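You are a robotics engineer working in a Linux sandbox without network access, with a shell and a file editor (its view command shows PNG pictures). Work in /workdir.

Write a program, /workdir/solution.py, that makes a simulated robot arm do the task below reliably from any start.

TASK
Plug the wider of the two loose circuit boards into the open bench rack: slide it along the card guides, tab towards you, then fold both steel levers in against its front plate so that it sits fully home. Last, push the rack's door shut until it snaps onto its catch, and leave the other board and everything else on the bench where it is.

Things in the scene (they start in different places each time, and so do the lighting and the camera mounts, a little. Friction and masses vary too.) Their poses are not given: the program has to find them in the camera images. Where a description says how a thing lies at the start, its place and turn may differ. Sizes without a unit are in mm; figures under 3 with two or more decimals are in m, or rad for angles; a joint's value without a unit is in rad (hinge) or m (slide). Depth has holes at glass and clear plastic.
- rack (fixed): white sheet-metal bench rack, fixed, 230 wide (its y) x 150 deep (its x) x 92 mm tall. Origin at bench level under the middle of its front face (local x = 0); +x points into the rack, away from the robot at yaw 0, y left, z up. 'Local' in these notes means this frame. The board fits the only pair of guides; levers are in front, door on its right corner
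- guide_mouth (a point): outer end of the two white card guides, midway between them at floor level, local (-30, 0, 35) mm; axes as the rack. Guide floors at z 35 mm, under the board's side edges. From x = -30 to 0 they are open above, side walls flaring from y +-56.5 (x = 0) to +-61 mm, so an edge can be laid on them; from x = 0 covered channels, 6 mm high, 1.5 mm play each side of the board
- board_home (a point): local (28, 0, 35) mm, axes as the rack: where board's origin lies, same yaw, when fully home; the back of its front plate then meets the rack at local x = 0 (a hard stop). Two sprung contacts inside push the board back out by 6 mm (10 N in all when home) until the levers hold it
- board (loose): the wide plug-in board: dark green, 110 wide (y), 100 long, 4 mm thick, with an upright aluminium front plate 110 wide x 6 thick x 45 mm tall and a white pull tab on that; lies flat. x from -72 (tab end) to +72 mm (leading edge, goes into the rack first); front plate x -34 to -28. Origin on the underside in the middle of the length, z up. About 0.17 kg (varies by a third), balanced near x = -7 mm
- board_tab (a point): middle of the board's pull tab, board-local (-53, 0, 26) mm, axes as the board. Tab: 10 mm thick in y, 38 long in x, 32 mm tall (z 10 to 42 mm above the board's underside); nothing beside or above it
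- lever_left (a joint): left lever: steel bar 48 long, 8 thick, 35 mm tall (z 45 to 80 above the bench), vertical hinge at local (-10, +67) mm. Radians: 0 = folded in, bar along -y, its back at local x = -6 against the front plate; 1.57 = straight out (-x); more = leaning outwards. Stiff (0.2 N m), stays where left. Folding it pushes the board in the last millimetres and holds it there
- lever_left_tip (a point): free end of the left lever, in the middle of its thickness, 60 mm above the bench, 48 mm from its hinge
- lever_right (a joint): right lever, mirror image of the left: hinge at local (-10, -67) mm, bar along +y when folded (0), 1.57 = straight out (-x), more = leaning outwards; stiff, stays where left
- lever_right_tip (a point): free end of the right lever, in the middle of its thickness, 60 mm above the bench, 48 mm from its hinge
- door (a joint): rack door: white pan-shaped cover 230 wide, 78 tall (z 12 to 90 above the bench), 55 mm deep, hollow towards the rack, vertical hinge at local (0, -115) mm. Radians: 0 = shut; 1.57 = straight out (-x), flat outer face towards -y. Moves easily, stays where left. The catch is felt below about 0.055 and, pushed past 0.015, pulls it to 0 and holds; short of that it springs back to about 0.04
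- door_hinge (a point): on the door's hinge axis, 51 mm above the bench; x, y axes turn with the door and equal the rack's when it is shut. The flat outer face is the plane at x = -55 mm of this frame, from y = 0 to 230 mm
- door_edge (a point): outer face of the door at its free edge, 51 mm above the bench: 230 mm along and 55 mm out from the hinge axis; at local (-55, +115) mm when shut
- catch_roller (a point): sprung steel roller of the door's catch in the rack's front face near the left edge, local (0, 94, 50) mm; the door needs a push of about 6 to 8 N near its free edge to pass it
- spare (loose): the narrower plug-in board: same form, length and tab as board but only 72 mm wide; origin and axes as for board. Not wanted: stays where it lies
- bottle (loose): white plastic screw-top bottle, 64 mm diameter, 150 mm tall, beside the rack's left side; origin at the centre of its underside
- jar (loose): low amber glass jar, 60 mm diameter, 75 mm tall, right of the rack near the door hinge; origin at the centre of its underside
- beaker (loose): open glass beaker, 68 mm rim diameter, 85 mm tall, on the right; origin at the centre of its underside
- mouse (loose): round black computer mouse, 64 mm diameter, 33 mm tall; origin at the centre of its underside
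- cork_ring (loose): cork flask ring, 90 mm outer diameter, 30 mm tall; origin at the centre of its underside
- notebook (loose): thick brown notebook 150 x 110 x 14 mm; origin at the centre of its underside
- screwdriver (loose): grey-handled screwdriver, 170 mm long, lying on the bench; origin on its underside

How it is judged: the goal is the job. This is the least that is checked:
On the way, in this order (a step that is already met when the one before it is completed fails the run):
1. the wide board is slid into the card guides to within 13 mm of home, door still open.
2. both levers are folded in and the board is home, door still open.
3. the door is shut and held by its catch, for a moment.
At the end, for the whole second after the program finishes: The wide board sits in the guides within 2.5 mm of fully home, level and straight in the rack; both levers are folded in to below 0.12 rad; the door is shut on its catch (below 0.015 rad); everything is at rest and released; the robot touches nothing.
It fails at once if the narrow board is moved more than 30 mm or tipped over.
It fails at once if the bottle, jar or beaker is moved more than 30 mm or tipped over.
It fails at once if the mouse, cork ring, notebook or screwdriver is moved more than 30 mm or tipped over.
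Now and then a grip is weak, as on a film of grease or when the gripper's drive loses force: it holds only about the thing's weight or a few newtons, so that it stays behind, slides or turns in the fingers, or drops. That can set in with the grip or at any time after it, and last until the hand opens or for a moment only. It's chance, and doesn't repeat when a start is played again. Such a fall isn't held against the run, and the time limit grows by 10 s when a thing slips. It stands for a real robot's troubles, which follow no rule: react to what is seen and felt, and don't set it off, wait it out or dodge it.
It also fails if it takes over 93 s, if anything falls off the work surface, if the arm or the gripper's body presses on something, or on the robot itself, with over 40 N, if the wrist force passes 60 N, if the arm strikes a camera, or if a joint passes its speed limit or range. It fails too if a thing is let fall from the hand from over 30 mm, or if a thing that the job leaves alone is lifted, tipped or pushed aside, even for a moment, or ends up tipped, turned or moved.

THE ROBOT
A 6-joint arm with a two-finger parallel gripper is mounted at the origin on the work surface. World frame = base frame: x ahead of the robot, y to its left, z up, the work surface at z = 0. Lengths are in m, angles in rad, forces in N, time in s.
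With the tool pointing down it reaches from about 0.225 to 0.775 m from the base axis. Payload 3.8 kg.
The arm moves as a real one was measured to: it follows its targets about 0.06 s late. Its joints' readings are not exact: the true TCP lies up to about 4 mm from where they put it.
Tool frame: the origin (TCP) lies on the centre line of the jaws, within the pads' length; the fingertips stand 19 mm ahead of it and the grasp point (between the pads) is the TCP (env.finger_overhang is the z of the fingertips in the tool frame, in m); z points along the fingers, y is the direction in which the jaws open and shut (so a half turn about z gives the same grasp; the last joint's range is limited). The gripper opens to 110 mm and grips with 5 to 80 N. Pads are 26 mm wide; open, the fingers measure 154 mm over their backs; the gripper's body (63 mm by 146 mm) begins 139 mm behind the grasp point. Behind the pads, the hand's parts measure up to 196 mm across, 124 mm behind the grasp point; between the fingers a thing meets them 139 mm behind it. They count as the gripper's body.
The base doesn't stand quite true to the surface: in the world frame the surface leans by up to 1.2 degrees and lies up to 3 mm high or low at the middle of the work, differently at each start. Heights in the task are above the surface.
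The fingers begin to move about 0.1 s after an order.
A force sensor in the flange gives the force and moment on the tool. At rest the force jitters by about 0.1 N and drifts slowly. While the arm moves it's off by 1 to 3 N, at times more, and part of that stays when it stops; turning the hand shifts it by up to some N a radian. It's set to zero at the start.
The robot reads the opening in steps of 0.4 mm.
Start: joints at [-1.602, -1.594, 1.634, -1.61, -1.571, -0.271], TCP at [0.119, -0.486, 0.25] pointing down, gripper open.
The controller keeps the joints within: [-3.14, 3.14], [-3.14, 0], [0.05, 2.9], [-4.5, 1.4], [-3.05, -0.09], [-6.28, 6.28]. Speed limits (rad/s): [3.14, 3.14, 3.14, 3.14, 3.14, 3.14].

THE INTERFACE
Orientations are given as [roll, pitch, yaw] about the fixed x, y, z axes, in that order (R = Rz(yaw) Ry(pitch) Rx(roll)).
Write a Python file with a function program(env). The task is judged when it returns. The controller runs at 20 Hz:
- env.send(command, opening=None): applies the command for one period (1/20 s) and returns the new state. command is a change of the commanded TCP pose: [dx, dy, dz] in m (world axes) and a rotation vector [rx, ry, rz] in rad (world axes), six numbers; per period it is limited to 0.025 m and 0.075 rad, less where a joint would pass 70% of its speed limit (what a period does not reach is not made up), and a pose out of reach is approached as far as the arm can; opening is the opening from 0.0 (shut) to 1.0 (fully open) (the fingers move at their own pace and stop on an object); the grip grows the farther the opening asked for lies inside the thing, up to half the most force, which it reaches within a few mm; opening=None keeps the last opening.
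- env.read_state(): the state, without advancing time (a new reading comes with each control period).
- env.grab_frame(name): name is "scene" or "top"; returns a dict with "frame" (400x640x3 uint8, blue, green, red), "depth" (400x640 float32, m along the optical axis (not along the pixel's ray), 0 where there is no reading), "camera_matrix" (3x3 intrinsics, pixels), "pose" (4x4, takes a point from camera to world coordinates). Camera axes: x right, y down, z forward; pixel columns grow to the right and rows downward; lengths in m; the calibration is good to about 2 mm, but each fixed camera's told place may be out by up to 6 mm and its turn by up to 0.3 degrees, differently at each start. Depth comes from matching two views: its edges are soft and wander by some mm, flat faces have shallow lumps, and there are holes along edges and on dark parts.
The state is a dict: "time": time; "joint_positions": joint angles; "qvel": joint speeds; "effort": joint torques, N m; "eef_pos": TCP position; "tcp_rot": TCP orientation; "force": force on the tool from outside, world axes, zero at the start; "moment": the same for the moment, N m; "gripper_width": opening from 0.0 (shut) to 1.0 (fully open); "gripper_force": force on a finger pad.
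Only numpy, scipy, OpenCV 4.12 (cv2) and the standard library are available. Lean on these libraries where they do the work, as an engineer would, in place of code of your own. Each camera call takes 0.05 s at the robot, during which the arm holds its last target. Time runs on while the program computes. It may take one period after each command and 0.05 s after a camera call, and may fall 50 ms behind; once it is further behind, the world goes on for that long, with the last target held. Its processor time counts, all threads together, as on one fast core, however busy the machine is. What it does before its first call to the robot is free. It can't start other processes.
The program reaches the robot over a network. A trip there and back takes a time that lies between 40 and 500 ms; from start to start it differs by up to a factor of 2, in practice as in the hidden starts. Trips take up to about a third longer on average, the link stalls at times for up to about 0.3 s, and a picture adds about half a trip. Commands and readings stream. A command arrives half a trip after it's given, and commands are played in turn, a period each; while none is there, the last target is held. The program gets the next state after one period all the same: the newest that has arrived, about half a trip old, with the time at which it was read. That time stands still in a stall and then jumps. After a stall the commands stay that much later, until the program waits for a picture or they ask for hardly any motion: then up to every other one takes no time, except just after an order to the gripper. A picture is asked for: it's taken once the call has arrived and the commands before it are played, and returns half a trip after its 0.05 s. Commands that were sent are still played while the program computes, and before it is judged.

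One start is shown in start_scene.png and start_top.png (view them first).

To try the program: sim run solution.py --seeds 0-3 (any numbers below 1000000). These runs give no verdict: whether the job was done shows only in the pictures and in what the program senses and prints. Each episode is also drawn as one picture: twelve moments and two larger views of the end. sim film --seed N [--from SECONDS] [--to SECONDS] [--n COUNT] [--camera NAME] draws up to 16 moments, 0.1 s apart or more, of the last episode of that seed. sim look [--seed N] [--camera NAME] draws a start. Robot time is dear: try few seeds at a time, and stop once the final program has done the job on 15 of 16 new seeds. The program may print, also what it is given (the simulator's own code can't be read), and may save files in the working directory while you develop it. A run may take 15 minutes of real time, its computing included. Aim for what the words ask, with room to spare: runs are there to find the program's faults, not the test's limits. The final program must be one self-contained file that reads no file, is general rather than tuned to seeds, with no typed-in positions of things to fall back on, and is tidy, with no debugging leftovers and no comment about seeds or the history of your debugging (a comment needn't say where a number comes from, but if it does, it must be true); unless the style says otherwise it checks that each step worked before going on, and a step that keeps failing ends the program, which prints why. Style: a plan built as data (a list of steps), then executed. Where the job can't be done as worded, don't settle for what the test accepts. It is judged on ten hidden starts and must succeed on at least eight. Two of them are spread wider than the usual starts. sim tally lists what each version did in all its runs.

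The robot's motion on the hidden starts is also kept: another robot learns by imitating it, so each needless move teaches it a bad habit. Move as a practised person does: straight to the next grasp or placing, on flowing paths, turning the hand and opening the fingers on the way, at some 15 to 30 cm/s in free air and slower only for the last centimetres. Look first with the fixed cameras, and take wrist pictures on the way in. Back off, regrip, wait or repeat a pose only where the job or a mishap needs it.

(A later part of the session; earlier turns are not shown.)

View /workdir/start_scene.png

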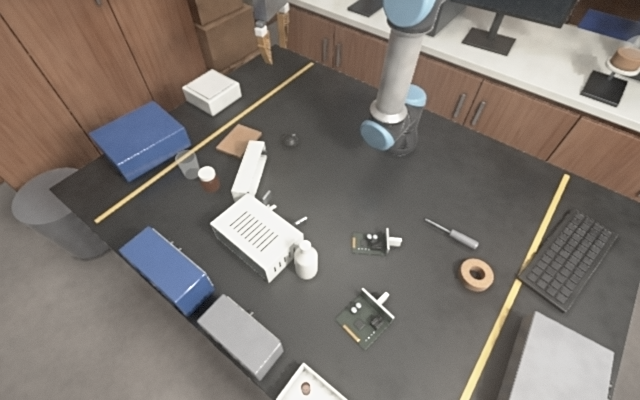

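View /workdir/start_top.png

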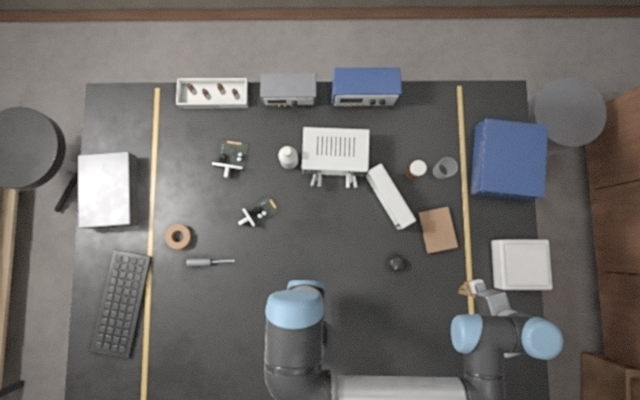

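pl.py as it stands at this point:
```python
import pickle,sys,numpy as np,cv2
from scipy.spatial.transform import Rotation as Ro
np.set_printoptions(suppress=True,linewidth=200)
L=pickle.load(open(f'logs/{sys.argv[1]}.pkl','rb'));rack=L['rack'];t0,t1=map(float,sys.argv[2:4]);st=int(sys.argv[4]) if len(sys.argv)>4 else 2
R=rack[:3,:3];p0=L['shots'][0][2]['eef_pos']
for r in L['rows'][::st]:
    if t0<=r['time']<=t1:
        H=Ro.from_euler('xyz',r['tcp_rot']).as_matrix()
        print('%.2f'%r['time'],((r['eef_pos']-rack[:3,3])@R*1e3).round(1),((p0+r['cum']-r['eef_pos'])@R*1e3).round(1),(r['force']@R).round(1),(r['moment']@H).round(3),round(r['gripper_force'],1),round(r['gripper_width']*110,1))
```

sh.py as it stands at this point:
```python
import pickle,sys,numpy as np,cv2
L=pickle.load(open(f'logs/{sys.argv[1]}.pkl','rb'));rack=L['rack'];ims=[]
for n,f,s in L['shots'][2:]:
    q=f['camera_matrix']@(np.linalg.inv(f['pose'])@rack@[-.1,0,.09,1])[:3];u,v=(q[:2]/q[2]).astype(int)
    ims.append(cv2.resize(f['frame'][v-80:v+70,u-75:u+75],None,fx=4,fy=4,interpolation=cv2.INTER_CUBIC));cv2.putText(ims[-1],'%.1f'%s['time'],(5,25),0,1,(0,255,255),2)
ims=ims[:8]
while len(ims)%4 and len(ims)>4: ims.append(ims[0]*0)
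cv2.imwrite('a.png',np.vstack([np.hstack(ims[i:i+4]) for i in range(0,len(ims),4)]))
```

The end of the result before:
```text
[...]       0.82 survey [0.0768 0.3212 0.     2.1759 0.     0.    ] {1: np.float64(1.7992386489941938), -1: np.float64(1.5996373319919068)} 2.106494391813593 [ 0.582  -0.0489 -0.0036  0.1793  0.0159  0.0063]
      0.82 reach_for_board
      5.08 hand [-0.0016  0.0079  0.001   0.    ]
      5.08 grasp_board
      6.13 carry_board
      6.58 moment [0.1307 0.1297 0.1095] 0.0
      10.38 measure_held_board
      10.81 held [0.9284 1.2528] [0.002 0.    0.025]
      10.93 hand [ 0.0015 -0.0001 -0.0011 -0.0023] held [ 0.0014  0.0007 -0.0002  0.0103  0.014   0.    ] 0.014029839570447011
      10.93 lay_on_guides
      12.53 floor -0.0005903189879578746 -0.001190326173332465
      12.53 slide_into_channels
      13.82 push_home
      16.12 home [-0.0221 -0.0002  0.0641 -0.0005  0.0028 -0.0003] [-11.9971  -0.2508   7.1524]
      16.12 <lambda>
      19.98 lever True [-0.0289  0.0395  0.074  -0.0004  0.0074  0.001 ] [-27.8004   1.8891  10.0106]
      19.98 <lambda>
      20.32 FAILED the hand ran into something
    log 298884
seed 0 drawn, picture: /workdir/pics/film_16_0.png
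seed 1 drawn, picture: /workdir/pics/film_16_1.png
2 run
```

```bash
cd /workdir; python3 pl.py 293708 10.1 20 2; echo;  python3 pl.py 293708 27.3 29.2 1; echo; python3 pl.py 298884 18.6 21 2; python3 sh.py 293708
```

View /workdir/a.png

```text
10.24 [-198.5    2.    82.1] [ 3.2 -0.3 -0.9] [-6.6 -4.4 -1.4] [0.204 0.287 0.046] 40.0 7.8
10.34 [-197.6    2.    81.8] [11.5 -1.1 -3.6] [-7.8 -4.2 -1.3] [0.161 0.479 0.051] 40.0 7.8
10.44 [-191.7    1.4   80. ] [18.6 -1.7 -6. ] [-8.4 -3.1 -1.1] [0.135 0.506 0.044] 40.0 7.8
10.54 [-180.1    0.3   76.2] [15.6 -1.  -4.5] [-6.1 -4.4 -1.3] [0.229 0.305 0.06 ] 40.0 7.8
10.64 [-169.    -0.4   72.7] [12.  -0.3 -2.7] [-5.5 -5.3 -2. ] [0.225 0.15  0.053] 40.0 7.8
10.74 [-161.2   -0.7   70.6] [11.6 -0.  -2.3] [-6.6 -4.4 -1.4] [0.2   0.309 0.063] 40.0 7.8
10.84 [-153.7   -0.7   69. ] [ 7.3  0.  -1.4] [-6.8 -4.3 -1.9] [0.189 0.294 0.053] 40.0 7.8
10.94 [-147.7   -0.7   67.7] [ 1.3  0.  -0.1] [-5.6 -4.3 -2.3] [0.191 0.091 0.057] 40.0 7.8
11.04 [-146.5   -0.7   67.4] [0.1 0.  0. ] [-6.7 -4.  -2. ] [0.196 0.273 0.055] 40.0 7.8
11.14 [-146.6   -0.7   67.4] [ 0.2 -0.  -0.4] [-7.  -4.3 -1.7] [0.191 0.295 0.056] 40.0 7.8
11.24 [-146.5   -0.7   67.1] [ 0.3 -0.  -0.8] [-6.8 -4.1 -2.2] [0.191 0.296 0.045] 40.0 7.8
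11.34 [-146.4   -0.7   66.5] [ 0.4 -0.  -1.2] [-7.1 -4.  -2.1] [0.179 0.298 0.06 ] 40.0 7.8
11.44 [-146.3   -0.7   65.7] [ 0.4 -0.  -1.2] [-6.8 -4.3 -2.1] [0.194 0.301 0.053] 40.0 7.8
11.54 [-146.1   -0.7   64.8] [ 0.4 -0.  -1.2] [-6.7 -4.1 -1.9] [0.183 0.299 0.04 ] 40.0 7.8
11.64 [-146.    -0.7   63.9] [ 0.4 -0.  -1.2] [-7.  -4.2 -1.1] [0.187 0.305 0.042] 40.0 7.8
11.74 [-145.8   -0.7   63.1] [ 1.1  0.  -0.6] [-6.6 -4.3 -0.7] [0.219 0.253 0.06 ] 40.0 7.8
11.84 [-145.5   -0.7   62.3] [3.7 0.  0.7] [-7.4 -4.3 -0.6] [0.251 0.315 0.059] 40.0 7.8
11.94 [-143.6   -0.7   62.6] [ 4.6 -0.   0.8] [-6.4 -3.8 -1.2] [0.221 0.281 0.053] 40.0 7.8
12.04 [-140.6   -0.7   63.1] [ 4.6 -0.   0.4] [-6.9 -4.3 -1.7] [0.198 0.292 0.069] 40.0 7.8
12.14 [-137.7   -0.7   63.3] [ 4.6 -0.   0.2] [-6.6 -4.1 -1.8] [0.195 0.283 0.055] 40.0 7.8
12.24 [-134.8   -0.7   63.4] [ 4.7 -0.   0.1] [-7.  -3.8 -1.6] [0.196 0.293 0.058] 40.0 7.8
12.34 [-131.8   -0.7   63.4] [4.6 0.  0.1] [-7.1 -3.7 -1.1] [0.196 0.3   0.061] 40.0 7.8
12.44 [-128.9   -0.7   63.4] [ 4.6 -0.   0.1] [-7.3 -3.6 -1.3] [0.2   0.268 0.063] 40.0 7.8
12.54 [-125.9   -0.7   63.4] [ 4.7 -0.   0.2] [-6.8 -3.8 -1.2] [0.205 0.277 0.048] 40.0 7.8
12.64 [-123.    -0.7   63.4] [7.1 0.  0.4] [-7.2 -3.9 -1.1] [0.204 0.292 0.056] 40.0 7.8
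12.74 [-119.2   -0.7   63.5] [ 9.1 -0.   0.7] [-7.3 -4.  -1.3] [0.184 0.381 0.051] 40.0 7.8
12.84 [-113.4   -0.7   63.8] [ 9.2 -0.   0.7] [-7.1 -4.2 -1.4] [0.2   0.291 0.052] 40.0 7.8
12.94 [-107.5   -0.7   64.2] [ 9.2 -0.   0.7] [-6.8 -4.4 -1.7] [0.202 0.297 0.046] 40.0 7.8
13.04 [-101.6   -0.7   64.5] [7.  0.  0.5] [-6.5 -4.2 -1.3] [0.204 0.294 0.053] 40.0 7.8
13.14 [-96.   -0.7  64.9] [6.6 0.2 0.1] [-5.4 -4.6 -1.5] [0.214 0.065 0.056] 40.0 7.8
13.24 [-92.5  -0.6  64.8] [8.9 0.3 0.2] [-7.6 -4.2 -0.4] [0.195 0.29  0.05 ] 0.0 12.1
13.34 [-86.7  -0.4  65. ] [ 8.9  0.3 -0. ] [-7.1 -4.1  0.2] [0.193 0.226 0.055] 0.0 15.6
13.44 [-81.   -0.2  65. ] [10.2  0.2  0. ] [-8.2 -3.6  0.2] [0.195 0.373 0.045] 0.2 16.0
13.54 [-74.8  -0.   65. ] [11.8  0.   0. ] [-8.  -3.5  0.7] [0.165 0.525 0.048] 0.8 16.0
13.64 [-67.3   0.   65. ] [11.9 -0.  -0. ] [-7.6 -4.7 -0.4] [0.231 0.333 0.059] 0.2 16.0
13.74 [-59.5   0.   65. ] [11.9 -0.   0. ] [-7.4 -4.1  0.4] [0.198 0.335 0.042] 0.2 16.0
13.84 [-51.8  -0.   65. ] [11.9 -0.   0. ] [-7.7 -4.5  0.4] [0.193 0.35  0.052] 0.2 16.0
13.94 [-44.1   0.   65. ] [11.9 -0.   0. ] [-8.3 -4.3  0.1] [0.176 0.363 0.048] 0.2 16.0
14.04 [-36.4   0.   65. ] [ 9.8 -0.   0. ] [-7.6 -3.7  0.3] [0.18  0.347 0.043] 0.2 16.0
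14.14 [-29.1  -0.   65. ] [5. 0. 0.] [-6.4 -3.7 -0.2] [0.183 0.164 0.048] 0.2 16.0
14.24 [-25.5  -0.   65. ] [3.7 0.  0. ] [-10.1  -4.    1.2] [0.14  1.112 0.091] 1.4 16.0
14.34 [-23.6   0.   64.8] [ 2.6 -0.   0.2] [-14.1  -4.5   3.2] [0.269 2.329 0.139] 3.5 16.0
14.44 [-21.9   0.   64.8] [ 0.9 -0.   0.2] [-14.9  -4.4   3.9] [0.28  2.734 0.137] 4.3 16.0
14.54 [-21.7   0.   64.8] [ 0.7 -0.   0.2] [-14.8  -4.8   3.6] [0.326 2.618 0.147] 4.0 16.0
14.64 [-21.7   0.   64.8] [ 0.7 -0.   0.2] [-14.6  -4.9   3.1] [0.32  2.542 0.117] 3.9 16.0
14.74 [-21.7   0.   64.8] [ 0.7 -0.   0.2] [-14.5  -4.7   2.9] [0.328 2.53  0.132] 3.8 16.0
14.84 [-21.7   0.   64.8] [ 0.7 -0.   0.2] [-14.5  -4.9   3.2] [0.32  2.531 0.122] 3.8 16.0
14.94 [-21.7   0.   64.8] [ 0.7 -0.   0.2] [-14.6  -4.9   3.2] [0.31  2.529 0.154] 3.8 16.0
15.04 [-21.7   0.   64.8] [ 0.7 -0.   0.2] [-14.6  -4.7   3.1] [0.323 2.538 0.136] 3.8 16.0
15.14 [-21.7   0.   64.8] [ 0.7 -0.   0.2] [-14.6  -4.6   3. ] [0.311 2.539 0.137] 3.8 16.0
15.24 [-21.7   0.   64.8] [ 0.7 -0.   0.2] [-14.4  -4.6   3.2] [0.322 2.537 0.127] 3.8 16.0
15.34 [-21.7   0.   64.8] [-0.1 -0.   0.2] [-14.7  -4.7   3.2] [0.312 2.527 0.132] 3.8 16.0
15.44 [-21.8   0.   64.8] [-5.8 -0.   0.9] [-12.6  -4.5   2.3] [0.236 2.017 0.138] 3.2 16.0
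15.54 [-24.7  -0.   64.8] [-4.3  0.   7.8] [-9.7 -4.8 -0.4] [0.22  1.198 0.103] 1.8 16.0
15.64 [-29.    0.   67.9] [-0.  -0.  18.6] [-6.5 -4.1 -1.8] [0.167 0.343 0.03 ] 0.0 16.0
15.74 [-29.3   0.   78.1] [ 0.3  0.1 24.2] [-5.9 -4.  -1. ] [0.19  0.194 0.06 ] 0.0 16.0
15.84 [-29.1   0.   94.1] [-1.   5.2 16.5] [-6.5 -3.7  0.6] [0.205 0.189 0.049] 0.0 16.0
15.94 [-29.1   1.8 107.2] [-3.7 16.2  4.8] [-6.1 -5.1  1.2] [0.397 0.128 0.042] 0.0 16.0
16.04 [-30.9  10.2 112.1] [-6.1 27.3 -0.1] [-5.7 -6.4  1.2] [0.442 0.137 0.055] 0.0 9.6
16.14 [-34.4  26.2 112.1] [-7.7 35.8 -0.1] [-5.8 -5.5 -0.3] [0.425 0.141 0.056] 0.0 1.1
16.24 [-39.2  48.6 112. ] [-7.  32.9 -0. ] [-5.9 -4.9 -0.3] [0.223 0.193 0.052] 0.0 0.4
16.34 [-44.1  71.6 112. ] [-4.8 22.6 -1.4] [-6.2 -3.7  0.2] [-0.009  0.248  0.044] 0.0 0.4
16.44 [-47.6  88.2 111.9] [-2.4 11.  -9.6] [-7.4 -3.7  0.7] [-0.043  0.25   0.045] 0.0 0.4
16.54 [-49.4  97.5 107.7] [ -0.6   1.9 -19.8] [-7.2 -2.7  1.5] [-0.054  0.251  0.064] 0.0 0.4
16.64 [-49.8  99.6  96.1] [ -0.4  -0.9 -18.4] [-6.9 -3.5  0.8] [0.138 0.23  0.051] 0.0 0.4
16.74 [-50.2  99.3  82.6] [-2.9 -6.9 -7.6] [-6.7 -3.5 -0.9] [0.148 0.208 0.063] 0.0 0.4
16.84 [-51.6  96.5  75.4] [ -5.5 -13.   -0.4] [-5.7 -2.5 -1. ] [-0.031  0.13   0.049] 0.0 0.4
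16.94 [-54.8  89.   75. ] [ -5.9 -14.6   0. ] [-4.4  1.   1.2] [-1.475 -0.498  0.011] 2.7 0.4
17.04 [-58.5  80.2  75.4] [ -0.5 -15.3  -0.4] [-5.   2.3  3.8] [-1.819 -0.387 -0.033] 3.3 0.4
17.14 [-60.   70.9  75.5] [  5.2 -14.8  -0.5] [-6.8  3.4  3.4] [-1.851  0.145 -0.034] 3.3 0.4
17.24 [-57.2  61.6  75.4] [  8.8 -12.9  -0.4] [-8.2  1.9  3.4] [-1.775  0.581 -0.005] 3.4 0.4
17.34 [-52.1  53.4  75.2] [ 11.8 -10.2  -0.2] [-9.6  1.3  2.6] [-1.581  1.065  0.002] 3.3 0.4
17.44 [-45.2  46.7  75.1] [12.2 -6.5 -0.1] [-11.3   0.    1.8] [-1.306  1.517  0.041] 3.3 0.4
17.54 [-37.2  42.3  74.9] [ 5.9 -2.5  0.1] [-13.    0.8   2.3] [-1.249  2.174  0.073] 4.1 0.4
17.64 [-32.4  40.3  74.8] [ 1.6 -0.6  0.2] [-12.2  -1.1   1.4] [-0.739  2.011  0.083] 3.4 0.4
17.74 [-31.7  40.1  74.7] [ 1.8 -0.5  0.3] [-14.   -1.5   2.3] [-0.618  2.24   0.101] 3.5 0.4
17.84 [-31.1  40.   74.7] [ 2.2 -0.6  0.3] [-14.1  -1.5   2.2] [-0.474  2.364  0.116] 3.6 0.4
17.94 [-30.2  39.9  74.7] [ 2.2 -0.5  0.3] [-14.4  -2.2   2.5] [-0.341  2.52   0.105] 3.8 0.4
18.04 [-29.4  39.7  74.7] [ 2.3 -0.5  0.3] [-14.9  -2.6   3.3] [-0.21   2.767  0.125] 4.2 0.4
18.14 [-28.6  39.6  74.7] [ 2.4 -0.5  0.3] [-17.4  -2.9   4.5] [-0.165  3.487  0.148] 5.4 0.4
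18.24 [-28.   39.5  74.6] [ 2.6 -0.4  0.4] [-22.6  -3.2   6.1] [-0.117  5.098  0.176] 7.9 0.4
18.34 [-27.7  39.5  74.4] [ 2.5 -0.4  0.6] [-28.   -3.4   8.6] [-0.071  6.887  0.21 ] 10.8 0.4
18.44 [-27.6  39.4  74.3] [ 2.3 -0.4  0.7] [-30.8  -3.3  10. ] [-0.044  7.75   0.226] 12.1 0.4
18.54 [-27.6  39.4  74.3] [ 2.4 -0.4  0.7] [-30.6  -3.4   9.9] [-0.024  7.671  0.236] 12.0 0.4
18.64 [-27.6  39.5  74.3] [ 2.4 -0.4  0.7] [-30.8  -3.6  10. ] [-0.026  7.653  0.228] 12.0 0.4
18.74 [-27.6  39.5  74.3] [ 2.4 -0.4  0.7] [-30.6  -3.5   9.8] [-0.039  7.662  0.242] 12.0 0.4
18.84 [-27.6  39.5  74.3] [ 2.4 -0.4  0.7] [-30.7  -3.5   9.5] [-0.025  7.653  0.229] 12.0 0.4
18.94 [-27.6  39.5  74.3] [ 2.4 -0.4  0.7] [-30.4  -3.6   9.9] [-0.034  7.673  0.23 ] 12.0 0.4
19.04 [-27.6  39.5  74.3] [ 2.4 -0.4  0.7] [-30.6  -3.4   9.6] [-0.041  7.667  0.238] 12.0 0.4
19.14 [-27.6  39.5  74.3] [ 2.4 -0.4  0.7] [-30.7  -3.5   9.7] [-0.038  7.647  0.24 ] 12.0 0.4
19.24 [-27.6  39.5  74.3] [ 2.4 -0.4  0.7] [-30.7  -3.3   9.8] [-0.044  7.662  0.239] 12.0 0.4
19.34 [-27.6  39.5  74.3] [ 1.5 -0.4  0.7] [-30.6  -3.3   9.7] [-0.033  7.653  0.225] 12.0 0.4
19.44 [-27.7  39.5  74.3] [-4.2 -0.4  1.4] [-28.4  -3.1   8.7] [-0.103  6.985  0.215] 11.0 0.4
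19.54 [-29.3  39.4  74.7] [-3.9 -0.3  8.3] [-5.4 -4.2 -0. ] [ 0.194 -0.011  0.056] 0.0 0.4
19.64 [-33.3  39.1  78.2] [ 0.  -0.1 19. ] [-7.8 -3.5 -1.4] [0.173 0.369 0.05 ] 0.0 0.4
19.74 [-33.5  39.   88.7] [-0.  -2.6 19.9] [-7.3 -4.2 -1.3] [0.178 0.197 0.049] 0.0 0.4
19.84 [-33.2  38.5 103.2] [ -1.7 -12.4   8.8] [-7.  -3.2  0.6] [-0.035  0.16   0.051] 0.0 0.4
19.94 [-33.8  32.6 111.2] [ -3.4 -24.4   0.8] [-6.8 -2.5  1.2] [-0.101  0.176  0.049] 0.0 0.4

27.32 [-190.3  -47.2   92.1] [39.8 67.5 -0.1] [-6.6 -3.  -0.1] [0.131 0.248 0.05 ] 0.0 0.4
27.38 [-186.4  -36.8   92.1] [43.5 64.9 -0.1] [-6.9 -3.5 -0.5] [0.135 0.271 0.048] 0.0 0.4
27.43 [-182.1  -26.8   92.1] [47.  62.4 -0.1] [-8.1 -5.9  0.8] [0.609 0.417 0.063] 0.6 0.4
27.48 [-177.1  -17.1   92.1] [50.3 59.6 -0.1] [-8.  -3.3  0.4] [0.157 0.311 0.058] 0.1 0.4
27.52 [-171.6   -7.8   92.1] [53.5 56.7 -0.1] [-6.9 -4.   0.7] [0.27  0.337 0.06 ] 0.3 0.4
27.57 [-165.6    1.3   92.1] [56.5 53.6 -0.1] [-8.  -3.8  0.5] [0.279 0.374 0.054] 0.3 0.4
27.62 [-159.1   10.    92.1] [58.3 49.8 -0.1] [-7.7 -4.5  0.9] [0.228 0.343 0.056] 0.2 0.4
27.68 [-152.2   18.3   92.1] [58.4 45.2 -0.1] [-8.1 -4.2 -0.4] [0.285 0.37  0.06 ] 0.3 0.4
27.73 [-144.8   26.2   92.1] [56.5 40.2 -0.1] [-8.2 -4.3 -0. ] [0.253 0.359 0.054] 0.3 0.4
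27.77 [-137.    33.7   92.1] [52.7 34.7 -0.1] [-7.8 -3.9  0.6] [0.243 0.368 0.051] 0.3 0.4
27.82 [-128.8   40.8   92.1] [47.  29.  -0.1] [-7.5 -3.9  0.2] [0.227 0.392 0.062] 0.3 0.4
27.88 [-120.2   47.4   92.1] [39.  22.6 -0.1] [-7.8 -5.   0.3] [0.212 0.385 0.045] 0.2 0.4
27.93 [-111.4   53.4   92. ] [31.  16.8 -0. ] [-6.7 -4.5 -0.3] [0.121 0.249 0.054] 0.2 0.4
27.98 [-102.9   58.6   92. ] [23.6 12.1 -0. ] [-6.5 -3.8 -0.4] [0.11  0.18  0.048] 0.2 0.4
28.02 [-95.6  62.7  92. ] [17.4  8.4  0. ] [-5.5 -3.3  0.4] [0.123 0.114 0.041] 0.2 0.4
28.07 [-89.7  65.7  91.9] [12.6  5.8  0.1] [-6.  -3.7  0.7] [0.14  0.098 0.06 ] 0.1 0.4
28.12 [-85.3  67.9  91.9] [9.3 4.  0.1] [-6.1 -3.1  0.2] [0.125 0.098 0.057] 0.1 0.4
28.18 [-82.5  69.4  91.9] [7.6 3.  0.1] [-5.8 -3.5 -0.5] [0.08  0.049 0.049] 0.1 0.4
28.23 [-81.3  70.   91.9] [7.5 2.8 0.1] [-7.3 -4.4 -0. ] [0.241 0.306 0.048] 0.2 0.4
28.27 [-80.6  70.2  91.9] [7.9 3.  0.1] [-7.9 -4.7 -0.1] [0.274 0.392 0.053] 0.2 0.4
28.32 [-79.6  70.6  91.9] [8.  3.  0.1] [-7.2 -4.4  0.1] [0.248 0.321 0.055] 0.2 0.4
28.38 [-78.5  71.   91.9] [8.  3.  0.1] [-6.7 -4.2  0.2] [0.229 0.288 0.047] 0.1 0.4
28.43 [-77.6  71.3  91.9] [8.2 3.1 0.1] [-12.7  -6.2   2.7] [0.821 2.08  0.025] 3.0 0.4
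28.48 [-77.1  71.6  91.7] [8.5 3.2 0.3] [-18.9  -8.2   5.2] [ 1.358  4.087 -0.004] 6.1 0.4
28.52 [-76.5  71.9  91.5] [8.5 3.1 0.5] [-25.2  -9.9   8.2] [ 1.938  6.135 -0.022] 9.3 0.4
28.57 [-75.6  72.3  91.5] [6.8 2.7 0.5] [-19.9  -8.7   5.2] [1.601 4.619 0.014] 6.8 0.4
28.62 [-74.2  72.7  91.5] [3.  2.2 0.5] [-16.3  -7.4   2. ] [1.309 3.309 0.03 ] 4.9 0.4
28.68 [-72.8  73.2  91.6] [-2.5  1.8  0.4] [-13.5  -6.9   0.9] [1.152 2.391 0.056] 3.4 0.4
28.73 [-71.5  73.7  91.6] [-9.5  1.3  0.4] [-11.4  -6.   -0.5] [0.88  1.658 0.063] 2.3 0.4
28.77 [-70.2  74.2  91.7] [-17.8   0.8   1.4] [-9.6 -4.6 -0.7] [0.458 1.004 0.07 ] 1.3 0.4
28.82 [-69.1  74.6  91.8] [-25.4   0.4   4.4] [-8.  -4.3 -0.6] [0.197 0.425 0.053] 0.4 0.4
28.88 [-68.2  74.9  91.9] [-31.9   0.1   9.8] [-6.4 -4.1 -0. ] [0.153 0.062 0.059] 0.0 0.4
28.93 [-68.7  75.   92. ] [-37.1   0.   17.4] [-5.7 -4.2  0.2] [ 0.17  -0.001  0.048] 0.0 0.4
28.98 [-70.7  75.   91.9] [-41.6   0.   26.3] [-5.1 -3.6  0.1] [ 0.194 -0.009  0.05 ] 0.0 0.4
29.02 [-74.3  74.9  91.9] [-45.1   0.1  36. ] [-5.1 -3.2  0.4] [ 0.193 -0.021  0.046] 0.0 0.4
29.07 [-79.6  74.9  92. ] [-46.    0.1  44.4] [-4.7 -4.3 -0.5] [0.187 0.012 0.042] 0.0 0.4
29.12 [-86.3  74.9  92.7] [-44.6   0.1  50.9] [-5.6 -3.8 -1. ] [0.186 0.203 0.061] 0.0 0.4
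29.18 [-93.1  74.9  95.2] [-42.2   0.1  54.3] [-6.6 -4.5 -2. ] [0.168 0.282 0.053] 0.0 0.4

18.62 [-31.6  40.1  74.6] [ 2.2 -0.5  0.4] [-14.6   5.1   1.4] [ 0.829 -2.404  0.026] 3.9 0.4
18.73 [-30.8  39.9  74.6] [ 2.3 -0.5  0.4] [-15.1   4.7   1.7] [ 0.743 -2.655  0.039] 4.3 0.4
18.82 [-30.   39.8  74.5] [ 2.5 -0.5  0.5] [-17.    4.8   3. ] [ 0.74  -3.346  0.062] 5.4 0.4
18.93 [-29.5  39.7  74.5] [ 2.8 -0.5  0.5] [-22.2   5.2   5.4] [ 0.871 -4.941  0.086] 8.0 0.4
19.02 [-29.1  39.6  74.3] [ 3.  -0.4  0.7] [-29.1   5.4   8.2] [ 0.976 -7.024  0.116] 11.3 0.4
19.12 [-28.9  39.5  74.1] [ 2.7 -0.4  0.9] [-35.    5.6  10.2] [ 1.105 -8.859  0.144] 14.2 0.4
19.23 [-28.9  39.5  74.1] [ 2.7 -0.4  0.9] [-34.5   5.7  10.2] [ 1.1   -8.808  0.141] 14.1 0.4
19.32 [-28.9  39.5  74.1] [ 2.7 -0.4  0.9] [-34.4   5.8  10.1] [ 1.101 -8.759  0.145] 14.0 0.4
19.43 [-28.9  39.5  74.1] [ 2.7 -0.4  0.9] [-34.3   5.8  10.2] [ 1.083 -8.756  0.151] 14.0 0.4
19.52 [-28.9  39.5  74.1] [ 2.8 -0.4  0.9] [-34.4   5.6  10. ] [ 1.1   -8.748  0.133] 14.0 0.4
19.62 [-28.9  39.5  74. ] [ 2.8 -0.4  1. ] [-34.5   5.6  10.1] [ 1.107 -8.745  0.148] 14.0 0.4
19.73 [-28.9  39.5  74.1] [ 2.8 -0.4  0.9] [-34.5   5.9  10. ] [ 1.084 -8.756  0.149] 14.0 0.4
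19.82 [-28.9  39.5  74.1] [ 2.7 -0.3  0.9] [-34.4   5.8  10.1] [ 1.104 -8.76   0.142] 14.0 0.4
19.93 [-28.9  39.5  74.1] [ 2.7 -0.4  0.9] [-34.4   5.8   9.8] [ 1.092 -8.754  0.151] 14.0 0.4
20.02 [-28.9  39.5  74.1] [ 1.9 -0.4  0.9] [-34.4   5.9  10. ] [ 1.079 -8.753  0.145] 14.0 0.4
20.12 [-29.   39.4  74.1] [-3.8 -0.3  1.6] [-32.1   5.7   9.1] [ 1.044 -8.021  0.131] 12.9 0.4
20.23 [-30.5  39.4  74.5] [-3.7 -0.3  8.4] [-6.2  3.  -0.6] [ 0.035 -0.012  0.009] 0.3 0.4
20.32 [-34.1  39.3  78.1] [ 3.6  0.2 -3.6] [-7.1  2.5 -1.9] [-0.015 -0.144 -0.015] 0.0 0.4
```

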